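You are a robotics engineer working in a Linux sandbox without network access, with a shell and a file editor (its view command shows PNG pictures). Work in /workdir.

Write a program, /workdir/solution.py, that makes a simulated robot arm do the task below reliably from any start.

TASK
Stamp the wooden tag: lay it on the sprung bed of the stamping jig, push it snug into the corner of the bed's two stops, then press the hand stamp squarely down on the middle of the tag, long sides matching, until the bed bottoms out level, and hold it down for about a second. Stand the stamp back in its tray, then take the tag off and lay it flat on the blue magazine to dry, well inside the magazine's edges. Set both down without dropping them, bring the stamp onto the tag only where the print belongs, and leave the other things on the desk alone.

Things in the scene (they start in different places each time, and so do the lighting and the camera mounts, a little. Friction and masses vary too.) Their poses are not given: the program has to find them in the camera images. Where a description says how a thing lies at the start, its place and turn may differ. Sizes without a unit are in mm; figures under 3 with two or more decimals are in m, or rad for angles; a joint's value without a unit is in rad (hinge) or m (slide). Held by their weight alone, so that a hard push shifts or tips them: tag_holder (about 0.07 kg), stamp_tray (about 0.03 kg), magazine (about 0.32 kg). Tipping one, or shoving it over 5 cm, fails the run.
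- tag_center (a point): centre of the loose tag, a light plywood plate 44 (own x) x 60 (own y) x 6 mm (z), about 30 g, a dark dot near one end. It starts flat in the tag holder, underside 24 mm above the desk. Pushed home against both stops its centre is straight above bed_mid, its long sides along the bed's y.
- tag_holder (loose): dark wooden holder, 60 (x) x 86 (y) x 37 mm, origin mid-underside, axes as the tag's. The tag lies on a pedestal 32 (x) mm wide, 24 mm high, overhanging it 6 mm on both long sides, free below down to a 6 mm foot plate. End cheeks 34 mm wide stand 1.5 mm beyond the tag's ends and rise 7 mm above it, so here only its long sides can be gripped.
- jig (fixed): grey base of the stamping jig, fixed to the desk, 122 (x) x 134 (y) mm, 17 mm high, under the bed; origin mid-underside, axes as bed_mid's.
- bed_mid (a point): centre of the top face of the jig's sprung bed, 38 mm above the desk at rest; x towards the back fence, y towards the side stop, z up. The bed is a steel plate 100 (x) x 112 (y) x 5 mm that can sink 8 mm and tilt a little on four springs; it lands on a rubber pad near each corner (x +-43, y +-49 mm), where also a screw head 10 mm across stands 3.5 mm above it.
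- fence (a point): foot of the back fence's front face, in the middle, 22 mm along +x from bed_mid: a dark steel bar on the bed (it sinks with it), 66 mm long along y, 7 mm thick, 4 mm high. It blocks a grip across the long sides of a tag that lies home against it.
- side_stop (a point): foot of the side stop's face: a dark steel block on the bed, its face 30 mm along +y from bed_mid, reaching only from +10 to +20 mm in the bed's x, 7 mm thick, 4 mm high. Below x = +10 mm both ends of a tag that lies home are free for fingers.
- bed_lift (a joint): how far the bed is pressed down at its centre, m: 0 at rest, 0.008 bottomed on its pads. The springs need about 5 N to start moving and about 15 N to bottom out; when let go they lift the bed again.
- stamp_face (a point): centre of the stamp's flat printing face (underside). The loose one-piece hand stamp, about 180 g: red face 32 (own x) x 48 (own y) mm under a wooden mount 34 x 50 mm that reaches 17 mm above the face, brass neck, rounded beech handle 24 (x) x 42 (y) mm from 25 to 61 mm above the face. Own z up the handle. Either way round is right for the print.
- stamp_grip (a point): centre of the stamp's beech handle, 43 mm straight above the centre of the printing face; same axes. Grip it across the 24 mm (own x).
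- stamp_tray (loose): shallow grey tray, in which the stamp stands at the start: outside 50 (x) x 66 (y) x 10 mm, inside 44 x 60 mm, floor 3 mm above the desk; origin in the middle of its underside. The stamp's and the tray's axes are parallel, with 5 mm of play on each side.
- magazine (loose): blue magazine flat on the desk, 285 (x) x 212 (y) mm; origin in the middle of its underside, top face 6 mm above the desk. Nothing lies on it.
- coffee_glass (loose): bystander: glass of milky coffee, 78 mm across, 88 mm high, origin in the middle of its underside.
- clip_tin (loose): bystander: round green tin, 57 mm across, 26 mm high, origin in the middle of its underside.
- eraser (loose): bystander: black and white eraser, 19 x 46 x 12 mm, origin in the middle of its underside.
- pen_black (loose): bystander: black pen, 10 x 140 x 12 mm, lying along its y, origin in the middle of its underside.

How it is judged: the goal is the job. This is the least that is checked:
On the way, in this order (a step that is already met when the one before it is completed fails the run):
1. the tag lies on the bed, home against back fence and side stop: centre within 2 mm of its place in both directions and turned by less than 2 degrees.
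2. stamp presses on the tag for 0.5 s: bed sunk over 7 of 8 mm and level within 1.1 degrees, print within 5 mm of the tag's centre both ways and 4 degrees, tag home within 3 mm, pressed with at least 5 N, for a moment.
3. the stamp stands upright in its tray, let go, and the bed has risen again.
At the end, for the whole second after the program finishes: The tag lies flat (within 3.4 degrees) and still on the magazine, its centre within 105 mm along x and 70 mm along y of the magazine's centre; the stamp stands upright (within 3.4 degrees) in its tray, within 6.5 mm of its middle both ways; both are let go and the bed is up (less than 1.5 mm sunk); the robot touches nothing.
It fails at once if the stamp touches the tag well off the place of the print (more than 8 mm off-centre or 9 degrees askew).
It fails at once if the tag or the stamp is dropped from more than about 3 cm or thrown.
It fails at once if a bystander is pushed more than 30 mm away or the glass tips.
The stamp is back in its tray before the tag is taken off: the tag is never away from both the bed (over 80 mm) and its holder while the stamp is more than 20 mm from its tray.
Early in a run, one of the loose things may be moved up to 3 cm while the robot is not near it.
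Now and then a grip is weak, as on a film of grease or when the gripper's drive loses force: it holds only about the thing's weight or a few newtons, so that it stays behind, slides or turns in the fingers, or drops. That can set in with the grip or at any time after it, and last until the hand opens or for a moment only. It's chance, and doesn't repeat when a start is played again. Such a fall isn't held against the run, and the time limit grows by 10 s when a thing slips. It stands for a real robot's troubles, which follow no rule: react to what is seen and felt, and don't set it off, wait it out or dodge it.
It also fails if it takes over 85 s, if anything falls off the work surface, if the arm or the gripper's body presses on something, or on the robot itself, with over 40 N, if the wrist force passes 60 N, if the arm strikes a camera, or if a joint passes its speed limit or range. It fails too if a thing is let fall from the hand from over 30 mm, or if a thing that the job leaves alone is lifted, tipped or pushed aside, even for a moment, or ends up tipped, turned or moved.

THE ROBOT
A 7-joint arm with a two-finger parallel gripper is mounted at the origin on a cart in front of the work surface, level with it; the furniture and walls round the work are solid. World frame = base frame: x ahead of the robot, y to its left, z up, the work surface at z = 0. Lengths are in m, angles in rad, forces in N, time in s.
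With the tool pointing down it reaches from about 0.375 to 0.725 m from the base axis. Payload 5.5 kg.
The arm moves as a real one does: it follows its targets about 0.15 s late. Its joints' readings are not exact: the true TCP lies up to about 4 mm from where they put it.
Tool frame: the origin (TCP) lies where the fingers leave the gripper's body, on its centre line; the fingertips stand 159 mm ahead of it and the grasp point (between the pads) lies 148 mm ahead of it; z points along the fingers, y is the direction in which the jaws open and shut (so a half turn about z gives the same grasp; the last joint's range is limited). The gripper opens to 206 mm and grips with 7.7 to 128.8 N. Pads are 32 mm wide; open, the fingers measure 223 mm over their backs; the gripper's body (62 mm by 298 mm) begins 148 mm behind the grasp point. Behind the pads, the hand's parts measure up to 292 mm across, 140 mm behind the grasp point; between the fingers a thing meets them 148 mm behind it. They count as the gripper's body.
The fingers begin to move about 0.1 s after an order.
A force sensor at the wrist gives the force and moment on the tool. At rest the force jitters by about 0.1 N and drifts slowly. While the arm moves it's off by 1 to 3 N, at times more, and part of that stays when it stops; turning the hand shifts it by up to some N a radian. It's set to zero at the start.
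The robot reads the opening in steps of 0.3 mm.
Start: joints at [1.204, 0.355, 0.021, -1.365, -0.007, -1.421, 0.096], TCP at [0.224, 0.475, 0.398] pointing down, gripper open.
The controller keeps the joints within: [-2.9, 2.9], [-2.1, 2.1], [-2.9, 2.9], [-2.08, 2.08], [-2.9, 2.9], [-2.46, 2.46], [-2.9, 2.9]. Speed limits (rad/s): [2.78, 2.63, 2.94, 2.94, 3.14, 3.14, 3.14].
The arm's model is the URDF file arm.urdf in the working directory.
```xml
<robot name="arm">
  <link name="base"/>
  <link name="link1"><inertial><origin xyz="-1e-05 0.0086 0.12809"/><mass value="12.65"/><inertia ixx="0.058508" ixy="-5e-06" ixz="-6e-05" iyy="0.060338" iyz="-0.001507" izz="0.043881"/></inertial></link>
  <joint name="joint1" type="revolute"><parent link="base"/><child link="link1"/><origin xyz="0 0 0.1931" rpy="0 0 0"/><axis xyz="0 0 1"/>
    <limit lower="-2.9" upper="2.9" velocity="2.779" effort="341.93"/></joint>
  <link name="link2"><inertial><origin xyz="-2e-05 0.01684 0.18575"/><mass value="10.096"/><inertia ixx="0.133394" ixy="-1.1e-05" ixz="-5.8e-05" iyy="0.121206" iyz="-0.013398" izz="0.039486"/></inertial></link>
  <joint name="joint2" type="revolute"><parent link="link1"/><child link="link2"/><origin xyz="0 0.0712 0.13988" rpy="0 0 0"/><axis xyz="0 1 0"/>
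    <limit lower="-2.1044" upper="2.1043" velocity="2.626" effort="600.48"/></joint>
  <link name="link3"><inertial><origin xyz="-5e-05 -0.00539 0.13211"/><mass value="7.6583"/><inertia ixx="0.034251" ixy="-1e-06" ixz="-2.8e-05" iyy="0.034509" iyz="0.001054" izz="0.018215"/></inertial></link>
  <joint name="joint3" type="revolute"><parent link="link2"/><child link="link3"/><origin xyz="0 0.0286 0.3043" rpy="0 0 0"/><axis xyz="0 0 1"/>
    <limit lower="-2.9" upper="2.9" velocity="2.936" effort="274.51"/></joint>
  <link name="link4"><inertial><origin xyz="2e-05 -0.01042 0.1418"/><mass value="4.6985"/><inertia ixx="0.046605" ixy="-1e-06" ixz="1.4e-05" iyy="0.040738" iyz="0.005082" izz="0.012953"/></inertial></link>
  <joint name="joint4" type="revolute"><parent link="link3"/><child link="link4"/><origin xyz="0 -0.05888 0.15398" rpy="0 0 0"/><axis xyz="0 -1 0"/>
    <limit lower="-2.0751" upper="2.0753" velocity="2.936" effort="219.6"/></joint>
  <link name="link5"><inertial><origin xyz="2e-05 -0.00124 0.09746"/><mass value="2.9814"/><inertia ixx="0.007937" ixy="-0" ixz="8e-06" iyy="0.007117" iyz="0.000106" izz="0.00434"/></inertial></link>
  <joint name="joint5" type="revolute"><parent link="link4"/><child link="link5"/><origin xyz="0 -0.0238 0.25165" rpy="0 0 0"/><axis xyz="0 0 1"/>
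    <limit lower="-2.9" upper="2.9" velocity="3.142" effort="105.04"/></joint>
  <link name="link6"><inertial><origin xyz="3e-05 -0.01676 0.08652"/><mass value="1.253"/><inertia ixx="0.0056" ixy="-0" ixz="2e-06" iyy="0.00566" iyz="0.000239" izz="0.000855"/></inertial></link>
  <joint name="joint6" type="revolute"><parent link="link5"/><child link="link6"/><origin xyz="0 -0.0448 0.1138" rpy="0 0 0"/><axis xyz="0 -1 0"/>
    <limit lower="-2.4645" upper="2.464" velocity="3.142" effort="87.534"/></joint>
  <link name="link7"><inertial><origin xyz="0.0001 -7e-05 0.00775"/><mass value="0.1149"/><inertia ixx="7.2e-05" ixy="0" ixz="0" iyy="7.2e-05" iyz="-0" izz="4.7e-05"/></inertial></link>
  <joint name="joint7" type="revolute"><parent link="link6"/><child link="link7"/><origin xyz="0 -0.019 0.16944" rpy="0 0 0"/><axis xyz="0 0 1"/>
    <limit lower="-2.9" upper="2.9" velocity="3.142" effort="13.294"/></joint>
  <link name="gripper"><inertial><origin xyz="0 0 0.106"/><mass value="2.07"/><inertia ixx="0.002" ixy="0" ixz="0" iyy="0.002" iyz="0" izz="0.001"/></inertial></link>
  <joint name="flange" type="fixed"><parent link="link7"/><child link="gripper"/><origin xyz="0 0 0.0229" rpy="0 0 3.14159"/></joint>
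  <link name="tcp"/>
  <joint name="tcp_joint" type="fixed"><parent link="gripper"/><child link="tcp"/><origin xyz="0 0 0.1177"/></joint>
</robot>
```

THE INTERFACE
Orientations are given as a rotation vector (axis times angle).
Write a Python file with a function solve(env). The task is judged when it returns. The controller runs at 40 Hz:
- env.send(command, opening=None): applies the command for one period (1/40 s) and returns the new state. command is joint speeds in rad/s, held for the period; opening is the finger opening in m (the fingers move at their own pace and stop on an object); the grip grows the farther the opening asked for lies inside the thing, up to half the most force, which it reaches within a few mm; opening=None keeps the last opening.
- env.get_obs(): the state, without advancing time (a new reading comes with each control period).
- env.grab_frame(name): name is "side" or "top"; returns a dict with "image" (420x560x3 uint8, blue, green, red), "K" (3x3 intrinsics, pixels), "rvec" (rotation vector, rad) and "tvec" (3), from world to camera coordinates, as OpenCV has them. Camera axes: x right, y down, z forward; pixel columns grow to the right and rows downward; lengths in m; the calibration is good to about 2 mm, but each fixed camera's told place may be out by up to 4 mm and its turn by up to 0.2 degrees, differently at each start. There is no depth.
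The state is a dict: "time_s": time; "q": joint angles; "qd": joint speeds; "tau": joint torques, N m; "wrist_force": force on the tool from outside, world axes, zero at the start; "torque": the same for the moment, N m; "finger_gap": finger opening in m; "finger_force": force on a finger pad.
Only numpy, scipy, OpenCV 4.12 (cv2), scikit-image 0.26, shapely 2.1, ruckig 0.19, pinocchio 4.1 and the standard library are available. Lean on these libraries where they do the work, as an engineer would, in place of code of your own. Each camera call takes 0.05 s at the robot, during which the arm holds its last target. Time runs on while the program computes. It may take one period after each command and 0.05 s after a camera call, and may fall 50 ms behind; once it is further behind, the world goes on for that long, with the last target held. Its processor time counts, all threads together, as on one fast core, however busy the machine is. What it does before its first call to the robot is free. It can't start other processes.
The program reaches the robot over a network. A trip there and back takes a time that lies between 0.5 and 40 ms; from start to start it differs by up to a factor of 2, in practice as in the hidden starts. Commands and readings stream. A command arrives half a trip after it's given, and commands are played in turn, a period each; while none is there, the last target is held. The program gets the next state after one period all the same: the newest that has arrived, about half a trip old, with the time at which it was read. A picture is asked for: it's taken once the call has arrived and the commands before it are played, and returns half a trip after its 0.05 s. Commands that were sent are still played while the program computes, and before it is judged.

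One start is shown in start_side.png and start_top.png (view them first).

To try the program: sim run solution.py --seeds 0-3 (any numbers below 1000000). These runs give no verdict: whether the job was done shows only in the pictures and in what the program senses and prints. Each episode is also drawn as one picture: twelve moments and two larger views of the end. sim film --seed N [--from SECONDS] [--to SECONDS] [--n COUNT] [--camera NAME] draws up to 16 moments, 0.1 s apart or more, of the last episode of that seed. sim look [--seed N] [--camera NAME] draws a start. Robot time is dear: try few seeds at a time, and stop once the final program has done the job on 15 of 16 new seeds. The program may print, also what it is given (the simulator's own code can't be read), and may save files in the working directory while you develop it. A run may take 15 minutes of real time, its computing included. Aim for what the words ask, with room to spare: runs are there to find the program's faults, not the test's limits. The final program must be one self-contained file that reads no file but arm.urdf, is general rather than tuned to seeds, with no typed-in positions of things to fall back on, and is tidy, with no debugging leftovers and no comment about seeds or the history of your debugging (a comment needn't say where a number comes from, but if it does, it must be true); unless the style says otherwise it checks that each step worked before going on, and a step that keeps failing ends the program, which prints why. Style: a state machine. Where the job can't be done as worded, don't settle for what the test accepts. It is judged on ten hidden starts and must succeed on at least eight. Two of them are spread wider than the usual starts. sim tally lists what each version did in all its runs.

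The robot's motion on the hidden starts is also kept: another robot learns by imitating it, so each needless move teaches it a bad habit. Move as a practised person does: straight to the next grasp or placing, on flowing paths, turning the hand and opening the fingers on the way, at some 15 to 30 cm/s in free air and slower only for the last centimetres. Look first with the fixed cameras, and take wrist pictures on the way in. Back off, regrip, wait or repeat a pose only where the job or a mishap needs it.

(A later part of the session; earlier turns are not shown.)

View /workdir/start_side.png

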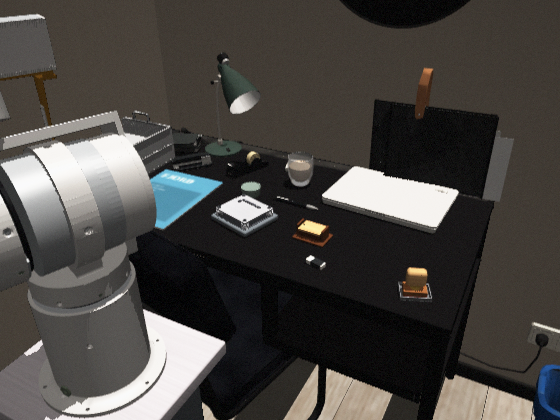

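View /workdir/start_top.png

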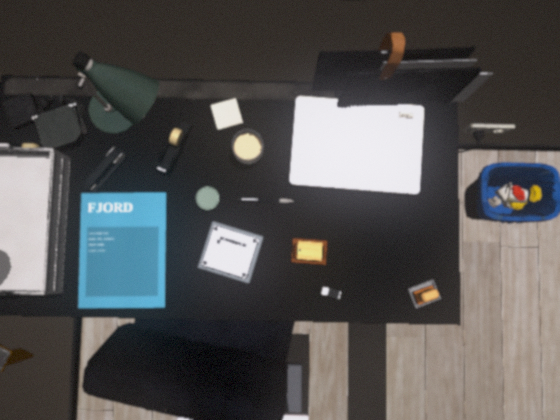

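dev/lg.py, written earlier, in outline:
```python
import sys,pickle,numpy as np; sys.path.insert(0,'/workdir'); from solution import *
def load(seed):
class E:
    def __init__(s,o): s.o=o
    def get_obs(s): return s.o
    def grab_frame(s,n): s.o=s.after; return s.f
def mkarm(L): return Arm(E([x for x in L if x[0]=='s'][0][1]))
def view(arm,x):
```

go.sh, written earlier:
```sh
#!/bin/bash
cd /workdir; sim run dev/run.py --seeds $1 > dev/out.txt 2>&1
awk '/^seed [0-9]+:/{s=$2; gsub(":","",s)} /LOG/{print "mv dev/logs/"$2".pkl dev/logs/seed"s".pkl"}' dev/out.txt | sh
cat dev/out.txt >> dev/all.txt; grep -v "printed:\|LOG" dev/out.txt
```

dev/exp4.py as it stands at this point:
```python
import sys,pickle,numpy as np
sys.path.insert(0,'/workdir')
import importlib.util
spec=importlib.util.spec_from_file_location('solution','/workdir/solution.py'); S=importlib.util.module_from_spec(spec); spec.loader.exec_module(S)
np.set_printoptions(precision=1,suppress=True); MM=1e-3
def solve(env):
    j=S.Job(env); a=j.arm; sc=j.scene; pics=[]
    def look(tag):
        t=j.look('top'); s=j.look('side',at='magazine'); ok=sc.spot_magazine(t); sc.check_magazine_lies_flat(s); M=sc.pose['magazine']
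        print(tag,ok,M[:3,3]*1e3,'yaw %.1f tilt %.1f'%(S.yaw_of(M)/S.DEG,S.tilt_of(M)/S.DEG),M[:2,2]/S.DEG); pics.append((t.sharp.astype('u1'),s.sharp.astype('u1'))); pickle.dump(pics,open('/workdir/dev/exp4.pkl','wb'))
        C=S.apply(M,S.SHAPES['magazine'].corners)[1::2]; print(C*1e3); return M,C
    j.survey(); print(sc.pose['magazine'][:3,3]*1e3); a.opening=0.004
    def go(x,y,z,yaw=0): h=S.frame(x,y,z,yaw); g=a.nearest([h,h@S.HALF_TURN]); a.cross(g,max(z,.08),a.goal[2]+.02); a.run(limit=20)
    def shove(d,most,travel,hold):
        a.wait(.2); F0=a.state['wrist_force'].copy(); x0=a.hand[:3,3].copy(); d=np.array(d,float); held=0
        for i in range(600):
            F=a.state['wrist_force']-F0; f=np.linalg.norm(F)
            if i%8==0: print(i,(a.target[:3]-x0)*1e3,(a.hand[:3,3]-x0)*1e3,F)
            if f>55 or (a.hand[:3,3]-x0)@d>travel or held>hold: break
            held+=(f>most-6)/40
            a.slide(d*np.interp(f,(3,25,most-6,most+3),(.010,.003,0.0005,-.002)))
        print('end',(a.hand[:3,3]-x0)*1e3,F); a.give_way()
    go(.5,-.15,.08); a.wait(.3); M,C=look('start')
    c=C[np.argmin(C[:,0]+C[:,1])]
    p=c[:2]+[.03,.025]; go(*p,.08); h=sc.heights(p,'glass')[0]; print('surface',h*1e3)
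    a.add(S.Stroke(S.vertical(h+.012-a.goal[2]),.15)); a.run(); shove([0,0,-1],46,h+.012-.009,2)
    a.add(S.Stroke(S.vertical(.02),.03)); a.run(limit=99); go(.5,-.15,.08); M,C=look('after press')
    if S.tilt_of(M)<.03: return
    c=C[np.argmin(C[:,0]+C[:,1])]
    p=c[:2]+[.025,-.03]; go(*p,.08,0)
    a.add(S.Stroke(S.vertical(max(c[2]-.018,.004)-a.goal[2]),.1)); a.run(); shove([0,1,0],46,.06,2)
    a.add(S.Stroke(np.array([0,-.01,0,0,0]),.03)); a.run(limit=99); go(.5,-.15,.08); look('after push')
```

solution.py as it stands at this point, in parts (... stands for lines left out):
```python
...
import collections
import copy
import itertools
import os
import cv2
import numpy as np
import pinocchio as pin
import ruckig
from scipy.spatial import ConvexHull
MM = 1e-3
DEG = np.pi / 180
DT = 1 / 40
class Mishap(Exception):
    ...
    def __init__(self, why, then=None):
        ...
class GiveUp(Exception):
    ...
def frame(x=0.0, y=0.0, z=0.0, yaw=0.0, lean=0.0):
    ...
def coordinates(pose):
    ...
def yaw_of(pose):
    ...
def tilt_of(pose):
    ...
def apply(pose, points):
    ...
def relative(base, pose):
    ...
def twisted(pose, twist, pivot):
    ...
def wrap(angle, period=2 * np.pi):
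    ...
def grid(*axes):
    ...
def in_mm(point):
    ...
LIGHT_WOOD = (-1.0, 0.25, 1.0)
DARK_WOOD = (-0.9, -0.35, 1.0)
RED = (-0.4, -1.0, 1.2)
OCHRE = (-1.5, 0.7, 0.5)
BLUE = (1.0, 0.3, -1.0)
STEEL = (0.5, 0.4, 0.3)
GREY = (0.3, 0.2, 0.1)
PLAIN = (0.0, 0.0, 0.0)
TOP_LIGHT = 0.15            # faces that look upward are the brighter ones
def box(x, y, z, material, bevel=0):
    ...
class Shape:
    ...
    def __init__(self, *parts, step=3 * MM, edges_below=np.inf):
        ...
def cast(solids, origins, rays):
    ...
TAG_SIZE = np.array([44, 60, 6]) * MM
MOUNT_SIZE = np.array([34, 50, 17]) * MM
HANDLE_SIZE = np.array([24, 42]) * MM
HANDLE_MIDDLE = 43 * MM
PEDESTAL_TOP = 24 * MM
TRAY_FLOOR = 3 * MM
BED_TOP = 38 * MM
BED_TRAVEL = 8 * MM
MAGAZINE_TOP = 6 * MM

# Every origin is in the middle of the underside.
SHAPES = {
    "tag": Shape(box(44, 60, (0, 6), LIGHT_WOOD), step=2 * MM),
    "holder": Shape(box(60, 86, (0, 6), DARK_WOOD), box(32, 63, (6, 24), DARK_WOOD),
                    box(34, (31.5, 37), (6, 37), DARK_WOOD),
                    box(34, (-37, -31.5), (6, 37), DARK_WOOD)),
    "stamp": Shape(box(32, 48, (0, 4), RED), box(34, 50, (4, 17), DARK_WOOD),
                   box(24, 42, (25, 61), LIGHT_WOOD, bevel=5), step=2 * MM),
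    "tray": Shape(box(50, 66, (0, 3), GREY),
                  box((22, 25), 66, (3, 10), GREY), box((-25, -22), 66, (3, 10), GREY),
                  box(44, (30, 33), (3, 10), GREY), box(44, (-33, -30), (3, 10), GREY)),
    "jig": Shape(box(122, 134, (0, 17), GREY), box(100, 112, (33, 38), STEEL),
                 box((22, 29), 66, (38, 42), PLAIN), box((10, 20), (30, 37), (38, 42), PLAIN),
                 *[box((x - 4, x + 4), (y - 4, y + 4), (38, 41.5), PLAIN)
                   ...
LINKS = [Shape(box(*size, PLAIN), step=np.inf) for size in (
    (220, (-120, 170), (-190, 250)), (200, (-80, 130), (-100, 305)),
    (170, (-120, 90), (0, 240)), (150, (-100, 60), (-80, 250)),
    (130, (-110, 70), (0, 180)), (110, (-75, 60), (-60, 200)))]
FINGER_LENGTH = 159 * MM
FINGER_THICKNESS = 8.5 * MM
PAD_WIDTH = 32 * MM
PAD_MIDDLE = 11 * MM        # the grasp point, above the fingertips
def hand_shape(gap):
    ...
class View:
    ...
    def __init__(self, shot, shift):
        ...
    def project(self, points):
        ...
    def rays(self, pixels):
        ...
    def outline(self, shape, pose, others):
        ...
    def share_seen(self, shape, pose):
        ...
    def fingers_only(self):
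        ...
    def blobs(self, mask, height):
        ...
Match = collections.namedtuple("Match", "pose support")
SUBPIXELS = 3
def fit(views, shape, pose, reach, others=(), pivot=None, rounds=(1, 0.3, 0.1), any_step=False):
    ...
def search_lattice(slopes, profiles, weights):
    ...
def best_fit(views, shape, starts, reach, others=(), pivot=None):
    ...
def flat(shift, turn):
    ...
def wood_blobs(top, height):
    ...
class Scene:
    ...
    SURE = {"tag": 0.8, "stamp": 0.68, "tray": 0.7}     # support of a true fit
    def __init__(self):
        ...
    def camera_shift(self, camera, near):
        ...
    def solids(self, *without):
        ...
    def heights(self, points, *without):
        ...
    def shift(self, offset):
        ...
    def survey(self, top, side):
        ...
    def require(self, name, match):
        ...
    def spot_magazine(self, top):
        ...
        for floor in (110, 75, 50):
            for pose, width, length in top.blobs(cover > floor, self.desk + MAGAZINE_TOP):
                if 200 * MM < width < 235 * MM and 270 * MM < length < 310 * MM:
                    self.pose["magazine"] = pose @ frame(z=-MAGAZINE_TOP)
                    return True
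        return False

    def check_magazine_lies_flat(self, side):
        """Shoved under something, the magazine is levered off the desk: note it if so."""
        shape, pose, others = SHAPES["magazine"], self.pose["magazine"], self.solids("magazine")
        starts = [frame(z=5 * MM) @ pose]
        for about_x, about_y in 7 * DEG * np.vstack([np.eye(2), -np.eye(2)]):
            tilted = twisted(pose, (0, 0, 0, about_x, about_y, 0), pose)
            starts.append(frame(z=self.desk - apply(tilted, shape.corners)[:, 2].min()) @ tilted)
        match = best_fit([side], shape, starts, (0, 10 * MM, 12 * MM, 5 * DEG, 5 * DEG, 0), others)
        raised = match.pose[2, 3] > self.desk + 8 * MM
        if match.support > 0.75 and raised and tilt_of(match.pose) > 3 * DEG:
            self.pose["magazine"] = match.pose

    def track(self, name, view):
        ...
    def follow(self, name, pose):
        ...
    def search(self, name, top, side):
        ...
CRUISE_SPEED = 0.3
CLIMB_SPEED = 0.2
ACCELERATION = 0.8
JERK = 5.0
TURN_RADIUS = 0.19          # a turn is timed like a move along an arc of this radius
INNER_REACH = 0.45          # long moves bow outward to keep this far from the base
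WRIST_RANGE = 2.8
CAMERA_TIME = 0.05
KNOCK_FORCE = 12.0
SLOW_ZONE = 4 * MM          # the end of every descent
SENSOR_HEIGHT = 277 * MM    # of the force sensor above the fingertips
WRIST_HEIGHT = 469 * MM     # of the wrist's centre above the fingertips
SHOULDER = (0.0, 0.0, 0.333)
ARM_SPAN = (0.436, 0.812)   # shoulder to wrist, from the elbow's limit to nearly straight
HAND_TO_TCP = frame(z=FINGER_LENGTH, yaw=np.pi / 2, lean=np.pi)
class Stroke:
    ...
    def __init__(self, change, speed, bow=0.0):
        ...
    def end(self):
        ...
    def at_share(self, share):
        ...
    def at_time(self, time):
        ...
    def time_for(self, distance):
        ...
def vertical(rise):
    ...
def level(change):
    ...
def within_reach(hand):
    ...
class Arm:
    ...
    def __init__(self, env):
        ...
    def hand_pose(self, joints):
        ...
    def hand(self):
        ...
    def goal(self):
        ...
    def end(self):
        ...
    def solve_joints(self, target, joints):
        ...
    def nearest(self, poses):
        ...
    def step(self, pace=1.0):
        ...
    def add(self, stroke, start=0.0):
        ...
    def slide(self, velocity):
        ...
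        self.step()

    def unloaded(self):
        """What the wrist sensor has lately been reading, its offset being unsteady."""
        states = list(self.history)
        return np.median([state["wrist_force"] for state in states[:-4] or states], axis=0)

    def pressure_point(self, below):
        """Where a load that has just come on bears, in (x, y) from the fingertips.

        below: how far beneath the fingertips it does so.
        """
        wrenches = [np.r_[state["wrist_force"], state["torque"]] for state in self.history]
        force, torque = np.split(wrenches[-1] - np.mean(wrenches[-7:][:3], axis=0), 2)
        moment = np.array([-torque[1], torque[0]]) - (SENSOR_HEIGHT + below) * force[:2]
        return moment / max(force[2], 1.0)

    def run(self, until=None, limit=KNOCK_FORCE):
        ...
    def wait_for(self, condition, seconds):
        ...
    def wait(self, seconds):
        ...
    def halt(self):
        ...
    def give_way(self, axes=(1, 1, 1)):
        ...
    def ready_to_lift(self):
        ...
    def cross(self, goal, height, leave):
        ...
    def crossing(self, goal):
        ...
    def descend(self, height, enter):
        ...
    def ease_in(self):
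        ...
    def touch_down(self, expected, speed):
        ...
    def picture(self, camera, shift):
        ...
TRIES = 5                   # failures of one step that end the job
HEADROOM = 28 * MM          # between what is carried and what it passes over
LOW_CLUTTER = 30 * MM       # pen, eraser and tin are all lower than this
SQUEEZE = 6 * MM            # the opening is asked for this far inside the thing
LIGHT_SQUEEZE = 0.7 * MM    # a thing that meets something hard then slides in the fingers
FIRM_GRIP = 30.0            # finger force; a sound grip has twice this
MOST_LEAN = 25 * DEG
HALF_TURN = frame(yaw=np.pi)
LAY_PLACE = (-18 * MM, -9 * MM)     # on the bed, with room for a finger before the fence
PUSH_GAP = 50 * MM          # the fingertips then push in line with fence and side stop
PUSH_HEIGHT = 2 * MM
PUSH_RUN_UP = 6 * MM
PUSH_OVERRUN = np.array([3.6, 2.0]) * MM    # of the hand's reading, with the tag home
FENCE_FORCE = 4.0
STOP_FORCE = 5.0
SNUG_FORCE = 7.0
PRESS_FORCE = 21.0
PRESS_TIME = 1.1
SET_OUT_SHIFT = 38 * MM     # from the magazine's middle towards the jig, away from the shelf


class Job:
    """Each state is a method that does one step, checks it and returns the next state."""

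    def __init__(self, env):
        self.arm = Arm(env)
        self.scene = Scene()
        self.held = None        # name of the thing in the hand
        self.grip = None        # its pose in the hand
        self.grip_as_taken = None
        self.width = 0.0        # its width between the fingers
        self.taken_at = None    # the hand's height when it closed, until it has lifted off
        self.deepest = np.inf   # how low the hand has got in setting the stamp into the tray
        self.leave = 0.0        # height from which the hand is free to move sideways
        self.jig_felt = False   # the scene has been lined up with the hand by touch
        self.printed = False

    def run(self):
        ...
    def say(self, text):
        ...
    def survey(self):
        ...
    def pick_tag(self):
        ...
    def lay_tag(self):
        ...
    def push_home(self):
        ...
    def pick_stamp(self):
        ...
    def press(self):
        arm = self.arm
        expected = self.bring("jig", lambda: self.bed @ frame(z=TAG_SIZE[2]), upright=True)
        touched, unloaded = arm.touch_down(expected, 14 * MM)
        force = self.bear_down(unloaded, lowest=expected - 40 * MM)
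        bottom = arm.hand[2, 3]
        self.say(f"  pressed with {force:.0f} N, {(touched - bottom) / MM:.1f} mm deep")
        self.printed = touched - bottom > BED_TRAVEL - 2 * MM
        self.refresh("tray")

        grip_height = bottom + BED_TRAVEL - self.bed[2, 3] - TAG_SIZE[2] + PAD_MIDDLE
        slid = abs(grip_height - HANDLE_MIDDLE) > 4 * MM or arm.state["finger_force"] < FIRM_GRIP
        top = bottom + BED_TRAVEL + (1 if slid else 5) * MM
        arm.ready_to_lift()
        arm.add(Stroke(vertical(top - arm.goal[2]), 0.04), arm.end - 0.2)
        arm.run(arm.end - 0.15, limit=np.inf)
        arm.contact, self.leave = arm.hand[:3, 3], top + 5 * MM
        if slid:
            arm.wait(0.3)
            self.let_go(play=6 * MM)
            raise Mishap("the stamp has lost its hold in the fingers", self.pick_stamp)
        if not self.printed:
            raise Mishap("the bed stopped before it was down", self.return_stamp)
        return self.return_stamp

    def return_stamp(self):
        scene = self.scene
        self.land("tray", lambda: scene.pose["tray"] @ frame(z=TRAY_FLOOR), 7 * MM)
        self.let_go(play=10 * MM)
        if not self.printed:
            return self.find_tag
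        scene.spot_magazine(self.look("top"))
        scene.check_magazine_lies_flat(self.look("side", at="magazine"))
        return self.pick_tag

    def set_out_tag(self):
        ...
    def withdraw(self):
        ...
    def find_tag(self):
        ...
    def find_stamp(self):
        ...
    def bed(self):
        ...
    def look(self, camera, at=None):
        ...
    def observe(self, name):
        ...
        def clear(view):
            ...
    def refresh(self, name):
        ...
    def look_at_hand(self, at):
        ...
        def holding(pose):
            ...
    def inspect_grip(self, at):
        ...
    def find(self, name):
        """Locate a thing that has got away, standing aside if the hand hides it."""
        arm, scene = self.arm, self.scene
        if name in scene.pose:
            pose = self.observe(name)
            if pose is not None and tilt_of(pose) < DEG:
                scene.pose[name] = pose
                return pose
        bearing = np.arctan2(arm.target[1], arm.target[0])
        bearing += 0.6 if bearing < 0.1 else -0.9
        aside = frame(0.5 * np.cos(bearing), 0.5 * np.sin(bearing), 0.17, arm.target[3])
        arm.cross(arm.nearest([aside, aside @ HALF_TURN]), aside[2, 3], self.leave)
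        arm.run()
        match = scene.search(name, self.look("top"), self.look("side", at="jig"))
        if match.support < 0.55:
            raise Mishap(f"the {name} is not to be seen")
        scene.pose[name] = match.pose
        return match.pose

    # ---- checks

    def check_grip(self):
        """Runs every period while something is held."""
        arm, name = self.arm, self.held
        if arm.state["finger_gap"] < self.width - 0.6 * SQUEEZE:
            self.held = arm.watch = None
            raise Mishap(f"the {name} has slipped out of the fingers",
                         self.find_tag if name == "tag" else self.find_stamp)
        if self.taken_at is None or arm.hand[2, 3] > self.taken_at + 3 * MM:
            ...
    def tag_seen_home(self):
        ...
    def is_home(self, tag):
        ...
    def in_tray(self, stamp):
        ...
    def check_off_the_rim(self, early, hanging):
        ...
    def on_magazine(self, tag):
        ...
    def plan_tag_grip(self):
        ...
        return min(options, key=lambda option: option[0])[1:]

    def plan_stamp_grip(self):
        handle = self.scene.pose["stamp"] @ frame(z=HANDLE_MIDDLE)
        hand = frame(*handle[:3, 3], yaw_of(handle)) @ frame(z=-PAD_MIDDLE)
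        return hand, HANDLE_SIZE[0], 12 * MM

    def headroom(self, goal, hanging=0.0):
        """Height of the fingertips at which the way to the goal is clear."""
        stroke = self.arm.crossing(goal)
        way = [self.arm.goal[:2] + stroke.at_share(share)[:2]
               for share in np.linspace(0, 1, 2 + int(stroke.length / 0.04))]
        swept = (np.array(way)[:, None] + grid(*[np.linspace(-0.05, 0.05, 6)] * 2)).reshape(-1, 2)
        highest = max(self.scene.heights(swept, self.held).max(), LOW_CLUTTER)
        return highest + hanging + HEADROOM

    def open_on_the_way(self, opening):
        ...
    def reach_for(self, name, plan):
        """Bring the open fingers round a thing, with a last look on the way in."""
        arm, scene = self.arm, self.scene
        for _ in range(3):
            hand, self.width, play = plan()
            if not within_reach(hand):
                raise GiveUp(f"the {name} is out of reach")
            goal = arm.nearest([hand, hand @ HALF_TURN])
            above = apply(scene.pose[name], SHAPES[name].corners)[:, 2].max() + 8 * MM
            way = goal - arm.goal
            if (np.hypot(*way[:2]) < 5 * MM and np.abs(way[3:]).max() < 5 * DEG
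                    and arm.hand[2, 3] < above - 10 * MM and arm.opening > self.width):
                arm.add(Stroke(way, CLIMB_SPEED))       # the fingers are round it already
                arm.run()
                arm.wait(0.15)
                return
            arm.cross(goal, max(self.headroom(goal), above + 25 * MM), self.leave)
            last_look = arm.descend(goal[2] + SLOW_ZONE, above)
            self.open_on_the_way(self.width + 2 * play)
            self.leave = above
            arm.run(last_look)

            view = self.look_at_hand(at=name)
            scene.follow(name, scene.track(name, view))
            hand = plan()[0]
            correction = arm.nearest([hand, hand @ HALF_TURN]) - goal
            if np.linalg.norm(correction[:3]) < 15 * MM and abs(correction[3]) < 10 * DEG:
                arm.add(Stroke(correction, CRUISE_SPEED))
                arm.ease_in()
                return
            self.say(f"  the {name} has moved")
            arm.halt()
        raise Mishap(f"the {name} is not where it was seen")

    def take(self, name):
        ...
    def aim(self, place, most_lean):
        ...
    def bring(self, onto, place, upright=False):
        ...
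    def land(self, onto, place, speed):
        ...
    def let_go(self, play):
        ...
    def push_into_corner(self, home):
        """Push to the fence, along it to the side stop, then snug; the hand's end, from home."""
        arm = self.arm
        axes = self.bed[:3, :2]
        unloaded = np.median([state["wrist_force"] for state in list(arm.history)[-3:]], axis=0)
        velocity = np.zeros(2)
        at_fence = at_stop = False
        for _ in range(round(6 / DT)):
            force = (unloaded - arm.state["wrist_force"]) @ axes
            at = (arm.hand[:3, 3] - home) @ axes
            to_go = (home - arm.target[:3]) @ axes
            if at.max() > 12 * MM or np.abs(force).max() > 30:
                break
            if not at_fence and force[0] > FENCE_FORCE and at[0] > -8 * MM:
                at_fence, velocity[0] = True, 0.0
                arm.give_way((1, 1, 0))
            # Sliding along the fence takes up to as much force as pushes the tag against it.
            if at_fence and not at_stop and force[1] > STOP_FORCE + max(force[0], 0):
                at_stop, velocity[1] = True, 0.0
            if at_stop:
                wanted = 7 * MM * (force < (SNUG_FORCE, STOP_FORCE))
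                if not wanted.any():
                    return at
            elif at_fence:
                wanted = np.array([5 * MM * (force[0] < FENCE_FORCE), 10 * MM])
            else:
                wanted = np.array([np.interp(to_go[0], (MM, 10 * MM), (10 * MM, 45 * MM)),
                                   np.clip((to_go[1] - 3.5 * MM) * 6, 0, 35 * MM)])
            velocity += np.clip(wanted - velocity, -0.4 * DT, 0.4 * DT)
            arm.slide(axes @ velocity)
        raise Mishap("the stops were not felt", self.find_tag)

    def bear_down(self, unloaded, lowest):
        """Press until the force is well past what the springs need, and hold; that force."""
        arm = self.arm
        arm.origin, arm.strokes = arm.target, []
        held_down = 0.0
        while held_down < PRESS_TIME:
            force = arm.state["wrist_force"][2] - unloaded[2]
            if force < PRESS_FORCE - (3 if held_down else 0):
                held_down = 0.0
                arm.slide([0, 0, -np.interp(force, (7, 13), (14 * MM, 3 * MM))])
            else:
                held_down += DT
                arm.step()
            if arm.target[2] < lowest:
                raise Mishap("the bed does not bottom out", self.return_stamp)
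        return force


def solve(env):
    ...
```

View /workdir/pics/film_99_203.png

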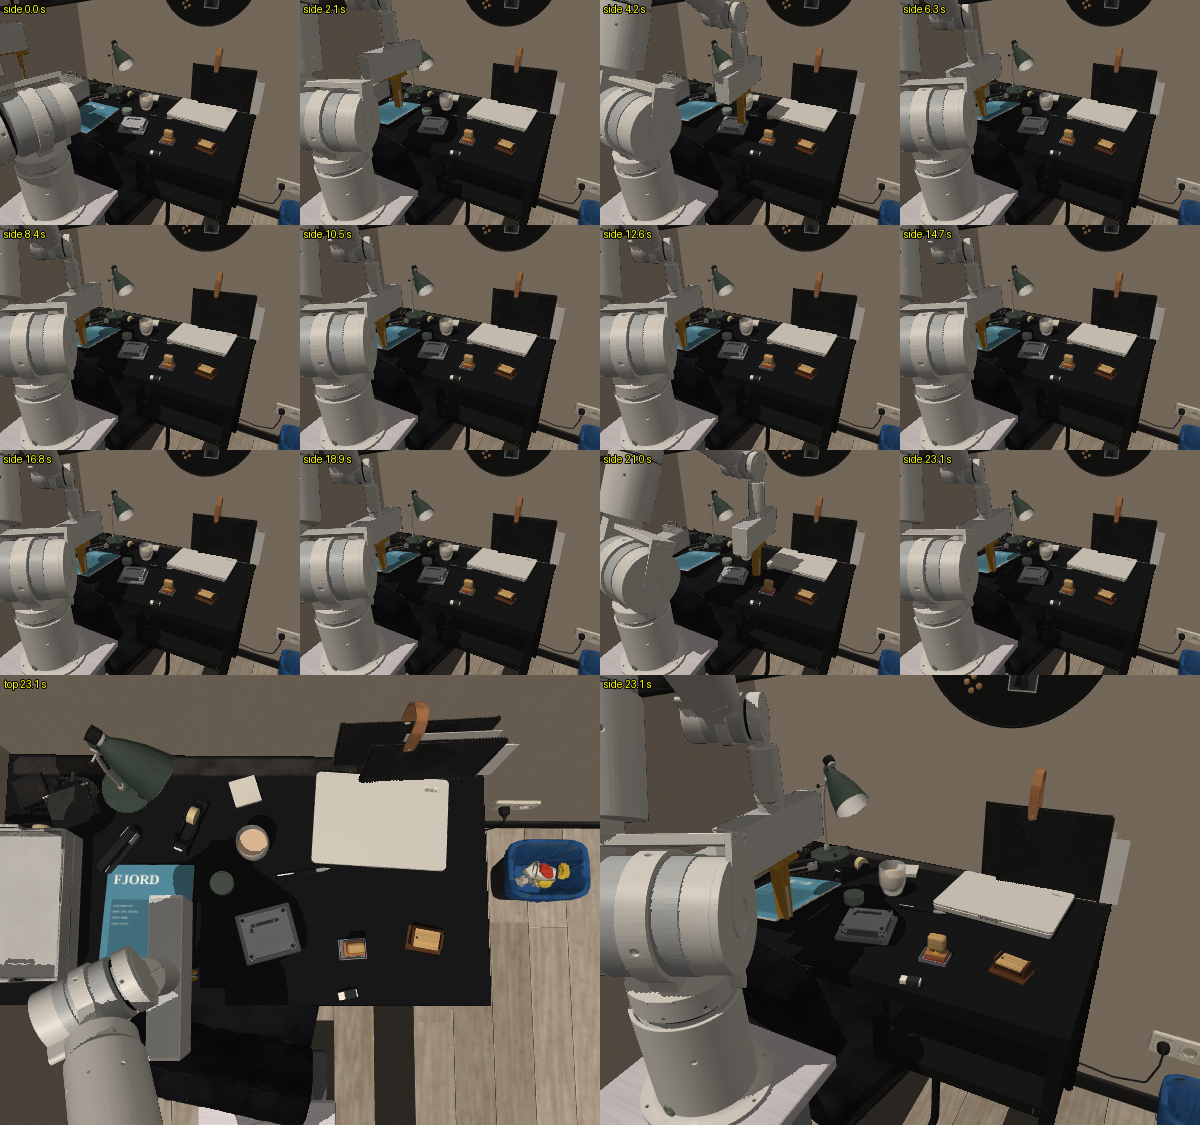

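```bash
cd /workdir && python3 - <<'EOF'
s=open('dev/exp4.py').read()
i=s.index("    c=C[np.argmin")
s=s[:i]+'''    c=C[np.argmin(C[:,0]+C[:,1])]
    p=c[:2]+[.025,-.06]; go(*p,.08,0)
    a.add(S.Stroke(S.vertical(.005-a.goal[2]),.1)); a.run(); print(a.hand[:3,3]*1e3); shove([0,1,0],48,.085,2)
    a.add(S.Stroke(np.array([0,-.06,0,0,0]),.05)); a.run(limit=99); go(.5,-.15,.08); look('after push')
'''
s=s.replace("(.010,.003,0.0005,-.002)","(.015,.005,0.001,-.002)")
open('dev/exp4.py','w').write(s)
EOF
sim run dev/exp4.py --seeds 203
```

```text
seed 203: ran (17.29 s, 0.18 s of it while the program computed)
  peaks (forces smoothed over 0.04 s; joint_speed as a share of its limit): {'wrist_N': 24.67, 'joint_speed': 0.27}
  printed:
    [539.4 287.6   0. ]
    start True [563.4 298.6  24.5] yaw 87.1 tilt 11.0 [5.9 9.2]
    [[700.3 185.7  34.6]
     [417.2 204.7  61.4]
     [710.9 394.5  -0.6]
     [427.8 413.5  26.2]]
    [441.  145.1   6.8]
    0 [ 0.3 -0.4  0.2] [0. 0. 0.] [0. 0. 0.]
    8 [0.3 2.6 0.2] [ 0.3 -0.2  0. ] [-0.3 -0.  -0.2]
    16 [0.3 5.6 0.2] [-0.1  1.6  0.1] [-0.3 -0.2 -0.4]
    24 [0.3 8.6 0.2] [1.9 6.9 1. ] [-0.9  0.3 -0.2]
    32 [ 0.3 11.6  0.2] [ 2.1 10.4  0.6] [-0.3  0.1 -0.4]
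    40 [ 0.3 14.6  0.2] [ 1.2 12.9  0.5] [-0.2  0.  -0.2]
    48 [ 0.3 17.6  0.2] [ 1.  15.9  0.5] [-0.2 -0.2 -0.1]
    56 [ 0.3 20.6  0.2] [ 0.9 18.8  0.5] [-0.2 -0.5  0.2]
    64 [ 0.3 23.6  0.2] [ 0.6 21.5  0.5] [-0.8 -4.7  0.5]
    72 [ 0.3 26.1  0.2] [-0.6 23.1  0.2] [ -3.1 -11.6   2.1]
    80 [ 0.3 28.1  0.2] [-1.7 24.5 -0.1] [ -5.9 -15.6   3.2]
    88 [ 0.3 29.6  0.2] [-2.6 25.5 -0.3] [ -7.9 -19.1   4.1]
    96 [ 0.3 30.8  0.2] [-3.  26.8 -0.3] [4.6 4.6 2.4]
    104 [ 0.3 33.8  0.2] [-0.2 30.7  0.9] [ 0.  -0.2  0. ]
    112 [ 0.3 36.8  0.2] [ 0.2 34.   0.6] [-0.9 -0.8  0.3]
    120 [ 0.3 39.8  0.2] [ 1.  37.3  0.6] [-0.7 -0.8 -0. ]
    128 [ 0.3 42.8  0.2] [ 1.1 41.   0.4] [-2.7 -1.7  1. ]
    136 [ 0.3 45.7  0.2] [ 1.7 44.4  0.4] [-2.5 -1.9  0.3]
    144 [ 0.3 48.7  0.2] [ 2.1 47.6  0.6] [-1.3 -1.1 -0.5]
    152 [ 0.3 51.7  0.2] [ 1.4 50.3  0.6] [-1.  -0.8 -0.4]
    160 [ 0.3 54.7  0.2] [ 1.  53.   0.5] [-1.2 -1.2 -0.2]
    168 [ 0.3 57.7  0.2] [ 0.9 55.9  0.5] [-0.9 -0.8 -0.5]
    176 [ 0.3 60.7  0.2] [ 0.8 58.9  0.5] [-1.1 -0.7 -0.2]
    184 [ 0.3 63.7  0.2] [ 0.8 62.   0.5] [-1.4 -0.9 -0.1]
    192 [ 0.3 66.7  0.2] [ 0.8 65.   0.5] [-1.1 -0.9  0.1]
    200 [ 0.3 69.7  0.2] [ 0.8 68.   0.5] [-0.9 -0.9  0. ]
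    208 [ 0.3 72.7  0.2] [ 0.8 71.   0.5] [-0.9 -0.6 -0.4]
    216 [ 0.3 75.7  0.2] [ 0.8 74.   0.6] [-0.9 -0.5 -0.3]
    224 [ 0.3 78.7  0.2] [ 0.8 77.   0.5] [-0.6 -0.8  0.1]
    232 [ 0.3 81.7  0.2] [ 0.8 80.   0.5] [-0.5 -0.6  0. ]
    240 [ 0.3 84.7  0.2] [ 0.8 83.1  0.5] [-0.8 -0.7  0.4]
    end [ 0.8 85.3  0.5] [-0.2 -0.8 -0.1]
    after push True [564.2 314.2   0. ] yaw 63.0 tilt 0.0 [0. 0.]
    [[643.1 155.1   6. ]
     [389.1 284.4   6. ]
     [739.3 344.1   6. ]
     [485.3 473.3   6. ]]
seed 203 drawn, picture: /workdir/pics/film_100_203.png
1 run
```

```bash
cd /workdir && cat > dev/mg.py <<'EOF'
import sys,glob,re,time; sys.path.insert(0,'/workdir/dev')
from lg import *
for f in sorted(glob.glob('/workdir/dev/logs/seed*.pkl')):
    sd=re.findall(r'\d+',f)[-1]; L=load(sd); arm=mkarm(L)
    idx=[i for i,x in enumerate(L) if x[0]=='m' and x[2]=='return_stamp']
    if not idx: continue
    nxt=[i for i,x in enumerate(L) if x[0]=='m' and x[2]=='pick_tag' and i>idx[0]]
    if not nxt: continue
    F=[x for x in L[:nxt[0]] if x[0]=='f'][-2:]
    if [x[1] for x in F]!=['top','side']: print(sd,'-'); continue
    top,side=view(arm,F[0]),view(arm,F[1])
    sc=Scene(); sc.pose=dict(F[1][5]); sc.desk=sc.pose['jig'][2,3]; ok=sc.spot_magazine(top)
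    shape,pose,others=SHAPES['magazine'],sc.pose['magazine'],sc.solids('magazine')
    t0=time.process_time()
    starts = [frame(z=5 * MM) @ pose]
    for about_x, about_y in 7 * DEG * np.vstack([np.eye(2), -np.eye(2)]):
        tilted = twisted(pose, (0, 0, 0, about_x, about_y, 0), pose)
        starts.append(frame(z=sc.desk - apply(tilted, shape.corners)[:, 2].min()) @ tilted)
    m = best_fit([side], shape, starts, (0, 10 * MM, 12 * MM, 5 * DEG, 5 * DEG, 0), others)
    t1=time.process_time()
    m2=fit([top,side],shape,m.pose,(15*MM,8*MM,6*MM,2*DEG,2*DEG,3*DEG),others)
    t2=time.process_time()
    print(sd,ok,'side: %.2f z %.1f tilt %.1f | both: %.2f z %.1f tilt %.1f'%(m.support,(m.pose[2,3]-sc.desk)/MM,tilt_of(m.pose)/DEG,m2.support,(m2.pose[2,3]-sc.desk)/MM,tilt_of(m2.pose)/DEG),(m2.pose-pose)[:2,3]/MM,apply(m2.pose,shape.corners)[::2,2]/MM-sc.desk/MM,'%.0f %.0f ms'%((t1-t0)*1e3,(t2-t1)*1e3))
EOF
python3 dev/mg.py
```

```text
0 -
1 -
10 True side: 0.91 z 3.2 tilt 0.4 | both: 0.97 z 6.8 tilt 2.0 [-0.5 -0.8] [12.   2.1 11.6  1.7] 21 18 ms
102 True side: 0.93 z 0.8 tilt 0.7 | both: 0.92 z 1.9 tilt 1.3 [1.4 0.3] [ 4.6 -1.8  5.6 -0.7] 18 14 ms
108 True side: 0.97 z 4.8 tilt 0.4 | both: 0.99 z 6.9 tilt 1.2 [-0.  -1.1] [ 9.5  3.8 10.1  4.4] 18 15 ms
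11 True side: 0.90 z 3.1 tilt 0.5 | both: 0.98 z 6.4 tilt 2.1 [-0.6  0.5] [ 2.  12.2  0.7 10.9] 18 15 ms
112 True side: 0.88 z 3.3 tilt 0.5 | both: 0.97 z 8.1 tilt 2.3 [ 0.5 -1.1] [14.1  2.9 13.4  2.2] 16 15 ms
113 -
12 True side: 0.99 z 1.6 tilt 0.2 | both: 0.99 z 5.4 tilt 1.8 [-0.3 -0.6] [10.5  1.6  9.2  0.3] 18 15 ms
13 True side: 0.95 z 3.0 tilt 1.0 | both: 0.98 z 3.6 tilt 0.9 [-0.1 -0.3] [5.3 1.  6.3 2. ] 23 17 ms
135 True side: 0.88 z 15.1 tilt 5.3 | both: 0.95 z 19.1 tilt 6.5 [ 0.4 -4.4] [33.3  1.4 36.9  5. ] 20 16 ms
14 True side: 0.92 z 3.7 tilt 1.2 | both: 0.98 z 4.9 tilt 1.2 [-1.1 -0.8] [7.4 1.5 8.2 2.3] 20 16 ms
15 True side: 0.96 z 2.8 tilt 1.3 | both: 0.99 z 3.5 tilt 1.2 [-0.5 -0.8] [ 4.5 -0.2  7.2  2.5] 23 17 ms
2 -
202 True side: 0.94 z 5.3 tilt 0.8 | both: 0.99 z 8.0 tilt 1.6 [ 0.2 -1.5] [12.9  5.9 10.1  3.1] 17 15 ms
3 True side: 0.92 z 17.6 tilt 8.1 | both: 0.95 z 21.9 tilt 8.8 [-1.2 -5.3] [31.5 -5.2 49.1 12.4] 18 15 ms
5 -
6 True side: 0.93 z 5.0 tilt 0.6 | both: 0.98 z 5.9 tilt 0.6 [-1.4 -1.3] [7.8 5.1 6.8 4.1] 21 15 ms
7 True side: 0.98 z 3.3 tilt 0.4 | both: 0.99 z 6.0 tilt 1.7 [ 0.1 -0.7] [11.   3.   9.1  1.1] 17 14 ms
8 True side: 0.94 z 2.4 tilt 0.9 | both: 0.99 z 4.6 tilt 1.3 [-0.8 -0.4] [8.2 2.  7.2 1. ] 21 16 ms
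9 True side: 0.93 z 3.4 tilt 0.9 | both: 0.98 z 4.4 tilt 1.0 [-1.5 -0.4] [5.6 1.4 7.5 3.3] 22 15 ms
```

```bash
cd /workdir && cat > dev/mg2.py <<'EOF'
import sys,glob,re,time; sys.path.insert(0,'/workdir/dev')
from lg import *
import shapely
for f in sorted(glob.glob('/workdir/dev/logs/seed*.pkl')):
    sd=re.findall(r'\d+',f)[-1]; L=load(sd)
    F=[x for x in L if x[0]=='f']; P=F[-1][5]
    if 'magazine' not in P: continue
    M,J=P['magazine'],P['jig']; side=np.sign(relative(M,J)[0,3]); end=np.sign(np.linalg.inv(M)[1,3])
    poly=shapely.MultiPoint(apply(J,grid((-.061,.061),(-.067,.067),[0]))[:,:2]).convex_hull
    p=apply(M,[side*.106,end*.125,0]); s=apply(M,[side*.146,end*.125,0])
    print(sd,p[:2]*1e3,'jig',J[:2,3]*1e3,'edge->jig %.0f start->jig %.0f'%(poly.distance(shapely.Point(p[:2]))*1e3,poly.distance(shapely.Point(s[:2]))*1e3),'r %.3f'%np.hypot(*s[:2]),within_reach(frame(s[0],s[1],.012)))
EOF
python3 dev/mg2.py
```

```text
0 [418.6 143.9] jig [455.1  58.7] edge->jig 22 start->jig 0 r 0.434 True
1 [457.8  98.1] jig [496.8 -54. ] edge->jig 89 start->jig 49 r 0.465 True
10 [435.6 134.5] jig [513.8  58.7] edge->jig 19 start->jig 7 r 0.450 True
102 [389.5 203.1] jig [672.8  15.7] edge->jig 249 start->jig 228 r 0.424 True
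107 [421.8 114. ] jig [597.8 -94. ] edge->jig 185 start->jig 151 r 0.432 True
108 [401.8 178. ] jig [511.1 -35. ] edge->jig 151 start->jig 113 r 0.429 True
11 [400.6 218.8] jig [609.4 -79.5] edge->jig 275 start->jig 245 r 0.438 True
112 [406.  216.1] jig [463.1 -11.1] edge->jig 148 start->jig 108 r 0.443 True
113 [405.7  96.4] jig [483.5 -43.8] edge->jig 78 start->jig 39 r 0.409 False
12 [417.5 184.7] jig [576.5  36.3] edge->jig 127 start->jig 101 r 0.447 True
13 [426.2  82. ] jig [506.8 -99.8] edge->jig 124 start->jig 84 r 0.432 True
135 [435.7 200.3] jig [550.   94.3] edge->jig 70 start->jig 40 r 0.465 True
14 [438.2 147.8] jig [505.2 -44.7] edge->jig 135 start->jig 95 r 0.455 True
15 [453.8 108.8] jig [510.2 -67.1] edge->jig 98 start->jig 58 r 0.462 True
16 [436.3  91.4] jig [ 467.4 -131.4] edge->jig 153 start->jig 114 r 0.441 True
2 [433.1 189.4] jig [495.8 -85.8] edge->jig 199 start->jig 159 r 0.463 True
202 [409.3 177.8] jig [463.6 -63.3] edge->jig 179 start->jig 139 r 0.436 True
3 [451.4 177.1] jig [492.8 -54.8] edge->jig 168 start->jig 128 r 0.474 True
4 [418.6 137.5] jig [525.8 -34.4] edge->jig 127 start->jig 89 r 0.432 True
5 [381.5 206.2] jig [531.4  91.9] edge->jig 106 start->jig 98 r 0.415 True
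6 [461.2 114.7] jig [ 549.4 -147.4] edge->jig 200 start->jig 160 r 0.472 True
7 [414.  194.9] jig [499.2 -54.3] edge->jig 177 start->jig 137 r 0.446 True
8 [443.3 167.1] jig [532.7  55.4] edge->jig 62 start->jig 23 r 0.466 True
9 [423.9 191.5] jig [524.9  75.8] edge->jig 66 start->jig 52 r 0.451 True
```

```bash
cd /workdir && python3 - <<'EOF'
s=open('solution.py').read()
def rep(a,b):
    global s
    assert s.count(a)==1,a
    s=s.replace(a,b)
rep('''MAGAZINE_TOP = 6 * MM
''','''MAGAZINE_TOP = 6 * MM
MAGAZINE_WIDTH = 212 * MM
''')
rep('''    def check_magazine_lies_flat(self, side):
        """Shoved under something, the magazine is levered off the desk: note it if so."""
        shape,''','''    def magazine_lies_flat(self, top, side):
        """Look at the magazine: shoved under something, it is levered off the desk."""
        self.spot_magazine(top)
        shape,''')
rep('''        raised = match.pose[2, 3] > self.desk + 8 * MM
        if match.support > 0.75 and raised and tilt_of(match.pose) > 3 * DEG:
            self.pose["magazine"] = match.pose
''','''        raised = match.pose[2, 3] > self.desk + 7 * MM
        if match.support < 0.75 or not raised or tilt_of(match.pose) < 2.3 * DEG:
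            return True
        free = (15 * MM, 8 * MM, 6 * MM, 2 * DEG, 2 * DEG, 3 * DEG)
        self.pose["magazine"] = fit([top, side], shape, match.pose, free, others).pose
        return False
''')
rep('''        if not self.printed:
            return self.find_tag
        scene.spot_magazine(self.look("top"))
        scene.check_magazine_lies_flat(self.look("side", at="magazine"))
        return self.pick_tag
''','''        return self.check_magazine if self.printed else self.find_tag

    def check_magazine(self):
        lies_flat = self.scene.magazine_lies_flat(self.look("top"), self.look("side", "magazine"))
        return self.pick_tag if lies_flat or self.shoves >= MOST_SHOVES else self.free_magazine

    def free_magazine(self):
        """Push the raised near end sideways, which levers the far edge out of its wedge."""
        arm = self.arm
        self.shoves += 1
        hand = self.plan_shove()
        if hand is None:
            self.say("  there is no room for the fingers beside the magazine")
            return self.pick_tag
        goal = arm.nearest([hand, hand @ HALF_TURN])
        above = self.headroom(goal)
        arm.cross(goal, above, self.leave)
        arm.descend(goal[2] + SLOW_ZONE, above - HEADROOM)
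        self.open_on_the_way(0.0)
        self.leave = above - HEADROOM
        arm.ease_in()
        self.shove(hand[:3, 0])
        self.stand_aside()
        return self.check_magazine
''')
rep('''        bearing = np.arctan2(arm.target[1], arm.target[0])
        bearing += 0.6 if bearing < 0.1 else -0.9
        aside = frame(0.5 * np.cos(bearing), 0.5 * np.sin(bearing), 0.17, arm.target[3])
        arm.cross(arm.nearest([aside, aside @ HALF_TURN]), aside[2, 3], self.leave)
        arm.run()
        match = scene''','''        self.stand_aside()
        match = scene''')
rep('''        arm, scene = self.arm, self.scene
        if name in scene.pose:''','''        scene = self.scene
        if name in scene.pose:''')
rep('''        scene.pose[name] = match.pose
        return match.pose

''','''        scene.pose[name] = match.pose
        return match.pose

    def stand_aside(self):
        """Swing the arm out of the cameras' way."""
        arm = self.arm
        bearing = np.arctan2(arm.target[1], arm.target[0])
        bearing += 0.6 if bearing < 0.1 else -0.9
        aside = frame(0.5 * np.cos(bearing), 0.5 * np.sin(bearing), 0.17, arm.target[3])
        arm.cross(arm.nearest([aside, aside @ HALF_TURN]), aside[2, 3], self.leave)
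        arm.run()

''')
rep('''    def headroom(self, goal''','''    def plan_shove(self):
        """A hand pose beside the magazine's raised edge, its x facing it; None without room."""
        scene = self.scene
        magazine = scene.pose["magazine"]
        if relative(magazine, self.bed)[0, 3] > 0:
            magazine = magazine @ HALF_TURN
        near_end = np.sign(np.linalg.inv(magazine)[1, 3])
        footprint = grid(np.linspace(-13, 25, 7), np.linspace(-20, 20, 7), [0]) * MM
        for along in near_end * np.linspace(125, 25, 6) * MM:
            edge = apply(magazine, [-MAGAZINE_WIDTH / 2, along, 0])
            hand = frame(*edge, yaw_of(magazine)) @ frame(-SHOVE_RUN_UP)
            floor = scene.heights(apply(hand, footprint), "magazine").max()
            # Once it is free, the magazine drops out from under the fingertips.
            hand[2, 3] = max(floor + 4 * MM, scene.desk + 10 * MM, edge[2] - 14 * MM)
            if within_reach(hand) and hand[2, 3] < edge[2]:
                return hand
        return None

    def headroom(self, goal''')
rep('''        unloaded = np.median([state["wrist_force"] for state in list(arm.history)[-3:]], axis=0)
        velocity''','''        unloaded = arm.present_force()
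        velocity''')
rep('''    def pressure_point(self''','''    def present_force(self):
        return np.median([state["wrist_force"] for state in list(self.history)[-3:]], axis=0)

    def pressure_point(self''')
rep('''    def bear_down(self''','''    def shove(self, direction):
        """Push until the resistance gives way, or else as far and as hard as is safe."""
        arm = self.arm
        unloaded, start, peak = arm.present_force(), arm.goal, 0.0
        while (arm.target - start)[:3] @ direction < SHOVE_LENGTH and peak < SHOVE_FORCE:
            force = (unloaded - arm.state["wrist_force"]) @ direction
            peak = max(peak, force)
            if peak > 8 and force < peak / 3:
                self.say(f"  it gave way at {peak:.0f} N")
                arm.give_way((1, 1, 0))
                return
            arm.slide(direction * np.interp(force, (3, 35), (25 * MM, 5 * MM)))
        arm.give_way((1, 1, 0))
        arm.add(Stroke(start - arm.goal, CLIMB_SPEED))
        arm.run(limit=np.inf)

    def bear_down(self''')
rep('''SET_OUT_SHIFT = ''','''SHOVE_RUN_UP = 30 * MM
SHOVE_LENGTH = 50 * MM
SHOVE_FORCE = 42.0
MOST_SHOVES = 2
SET_OUT_SHIFT = ''')
rep('''        self.printed = False
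''','''        self.printed = False
        self.shoves = 0         # attempts to free a wedged magazine
''')
open('solution.py','w').write(s)
EOF
awk 'length>100' solution.py; bash dev/go.sh 203; bash dev/go.sh 135;  bash dev/go.sh 3
```

```text
seed 203: ran (36.4 s, 0.18 s of it while the program computed)
  peaks (forces smoothed over 0.04 s; joint_speed as a share of its limit): {'wrist_N': 28.4, 'joint_speed': 0.48}
      0.0 s  survey
      0.1 s  pick_tag
      4.7 s  lay_tag
      7.7 s  push_home
     11.3 s  pick_stamp
     13.5 s    tag seen (0.2, 0.3) mm and 0.1 deg from home
     13.7 s  press
     18.2 s    pressed with 24 N, 8.0 mm deep
     18.6 s  return_stamp
     21.9 s  check_magazine
     22.0 s  free_magazine
     25.9 s    it gave way at 18 N
     28.8 s  check_magazine
     28.9 s  pick_tag
     30.8 s    stamp seen (-0.2, -0.9) mm from the tray's middle
     31.2 s  set_out_tag
     34.2 s  withdraw
     35.1 s    tag seen (-38.2, 2.2) mm from the magazine's middle
     35.1 s  done
seed 203 drawn, picture: /workdir/pics/film_101_203.png
1 run
seed 135: ran (41.68 s, 0.19 s of it while the program computed)
  peaks (forces smoothed over 0.04 s; joint_speed as a share of its limit): {'wrist_N': 31.76, 'joint_speed': 0.42}
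      0.0 s  survey
      0.1 s  pick_tag
      4.4 s  lay_tag
      7.5 s  push_home
     11.7 s  pick_stamp
     15.1 s    tag seen (-0.7, 0.4) mm and -0.9 deg from home
     15.4 s  press
     21.0 s    pressed with 28 N, 7.9 mm deep
     21.5 s  return_stamp
     26.0 s  check_magazine
     26.1 s  free_magazine
     31.4 s    it gave way at 32 N
     33.8 s  check_magazine
     33.9 s  pick_tag
     36.0 s    stamp seen (2.5, 1.4) mm from the tray's middle
     36.4 s  set_out_tag
     39.5 s  withdraw
     40.4 s    tag seen (37.0, -1.2) mm from the magazine's middle
     40.4 s  done
seed 135 drawn, picture: /workdir/pics/film_102_135.png
1 run
seed 3: ran (38.79 s, 0.18 s of it while the program computed)
  peaks (forces smoothed over 0.04 s; joint_speed as a share of its limit): {'wrist_N': 46.49, 'joint_speed': 0.59}
      0.0 s  survey
      0.1 s  pick_tag
      4.9 s  lay_tag
      8.1 s  push_home
     12.2 s  pick_stamp
     14.5 s    tag seen (0.2, 0.4) mm and 0.1 deg from home
     14.8 s  press
     19.3 s    pressed with 29 N, 8.0 mm deep
     19.8 s  return_stamp
     23.1 s  check_magazine
     23.2 s  free_magazine
     31.0 s  check_magazine
     31.1 s  pick_tag
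     33.0 s    stamp seen (-0.1, 0.0) mm from the tray's middle
     33.3 s  set_out_tag
     36.6 s  withdraw
     37.5 s    tag seen (37.9, -4.0) mm from the magazine's middle
     37.5 s  done
seed 3 drawn, picture: /workdir/pics/film_103_3.png
1 run
```

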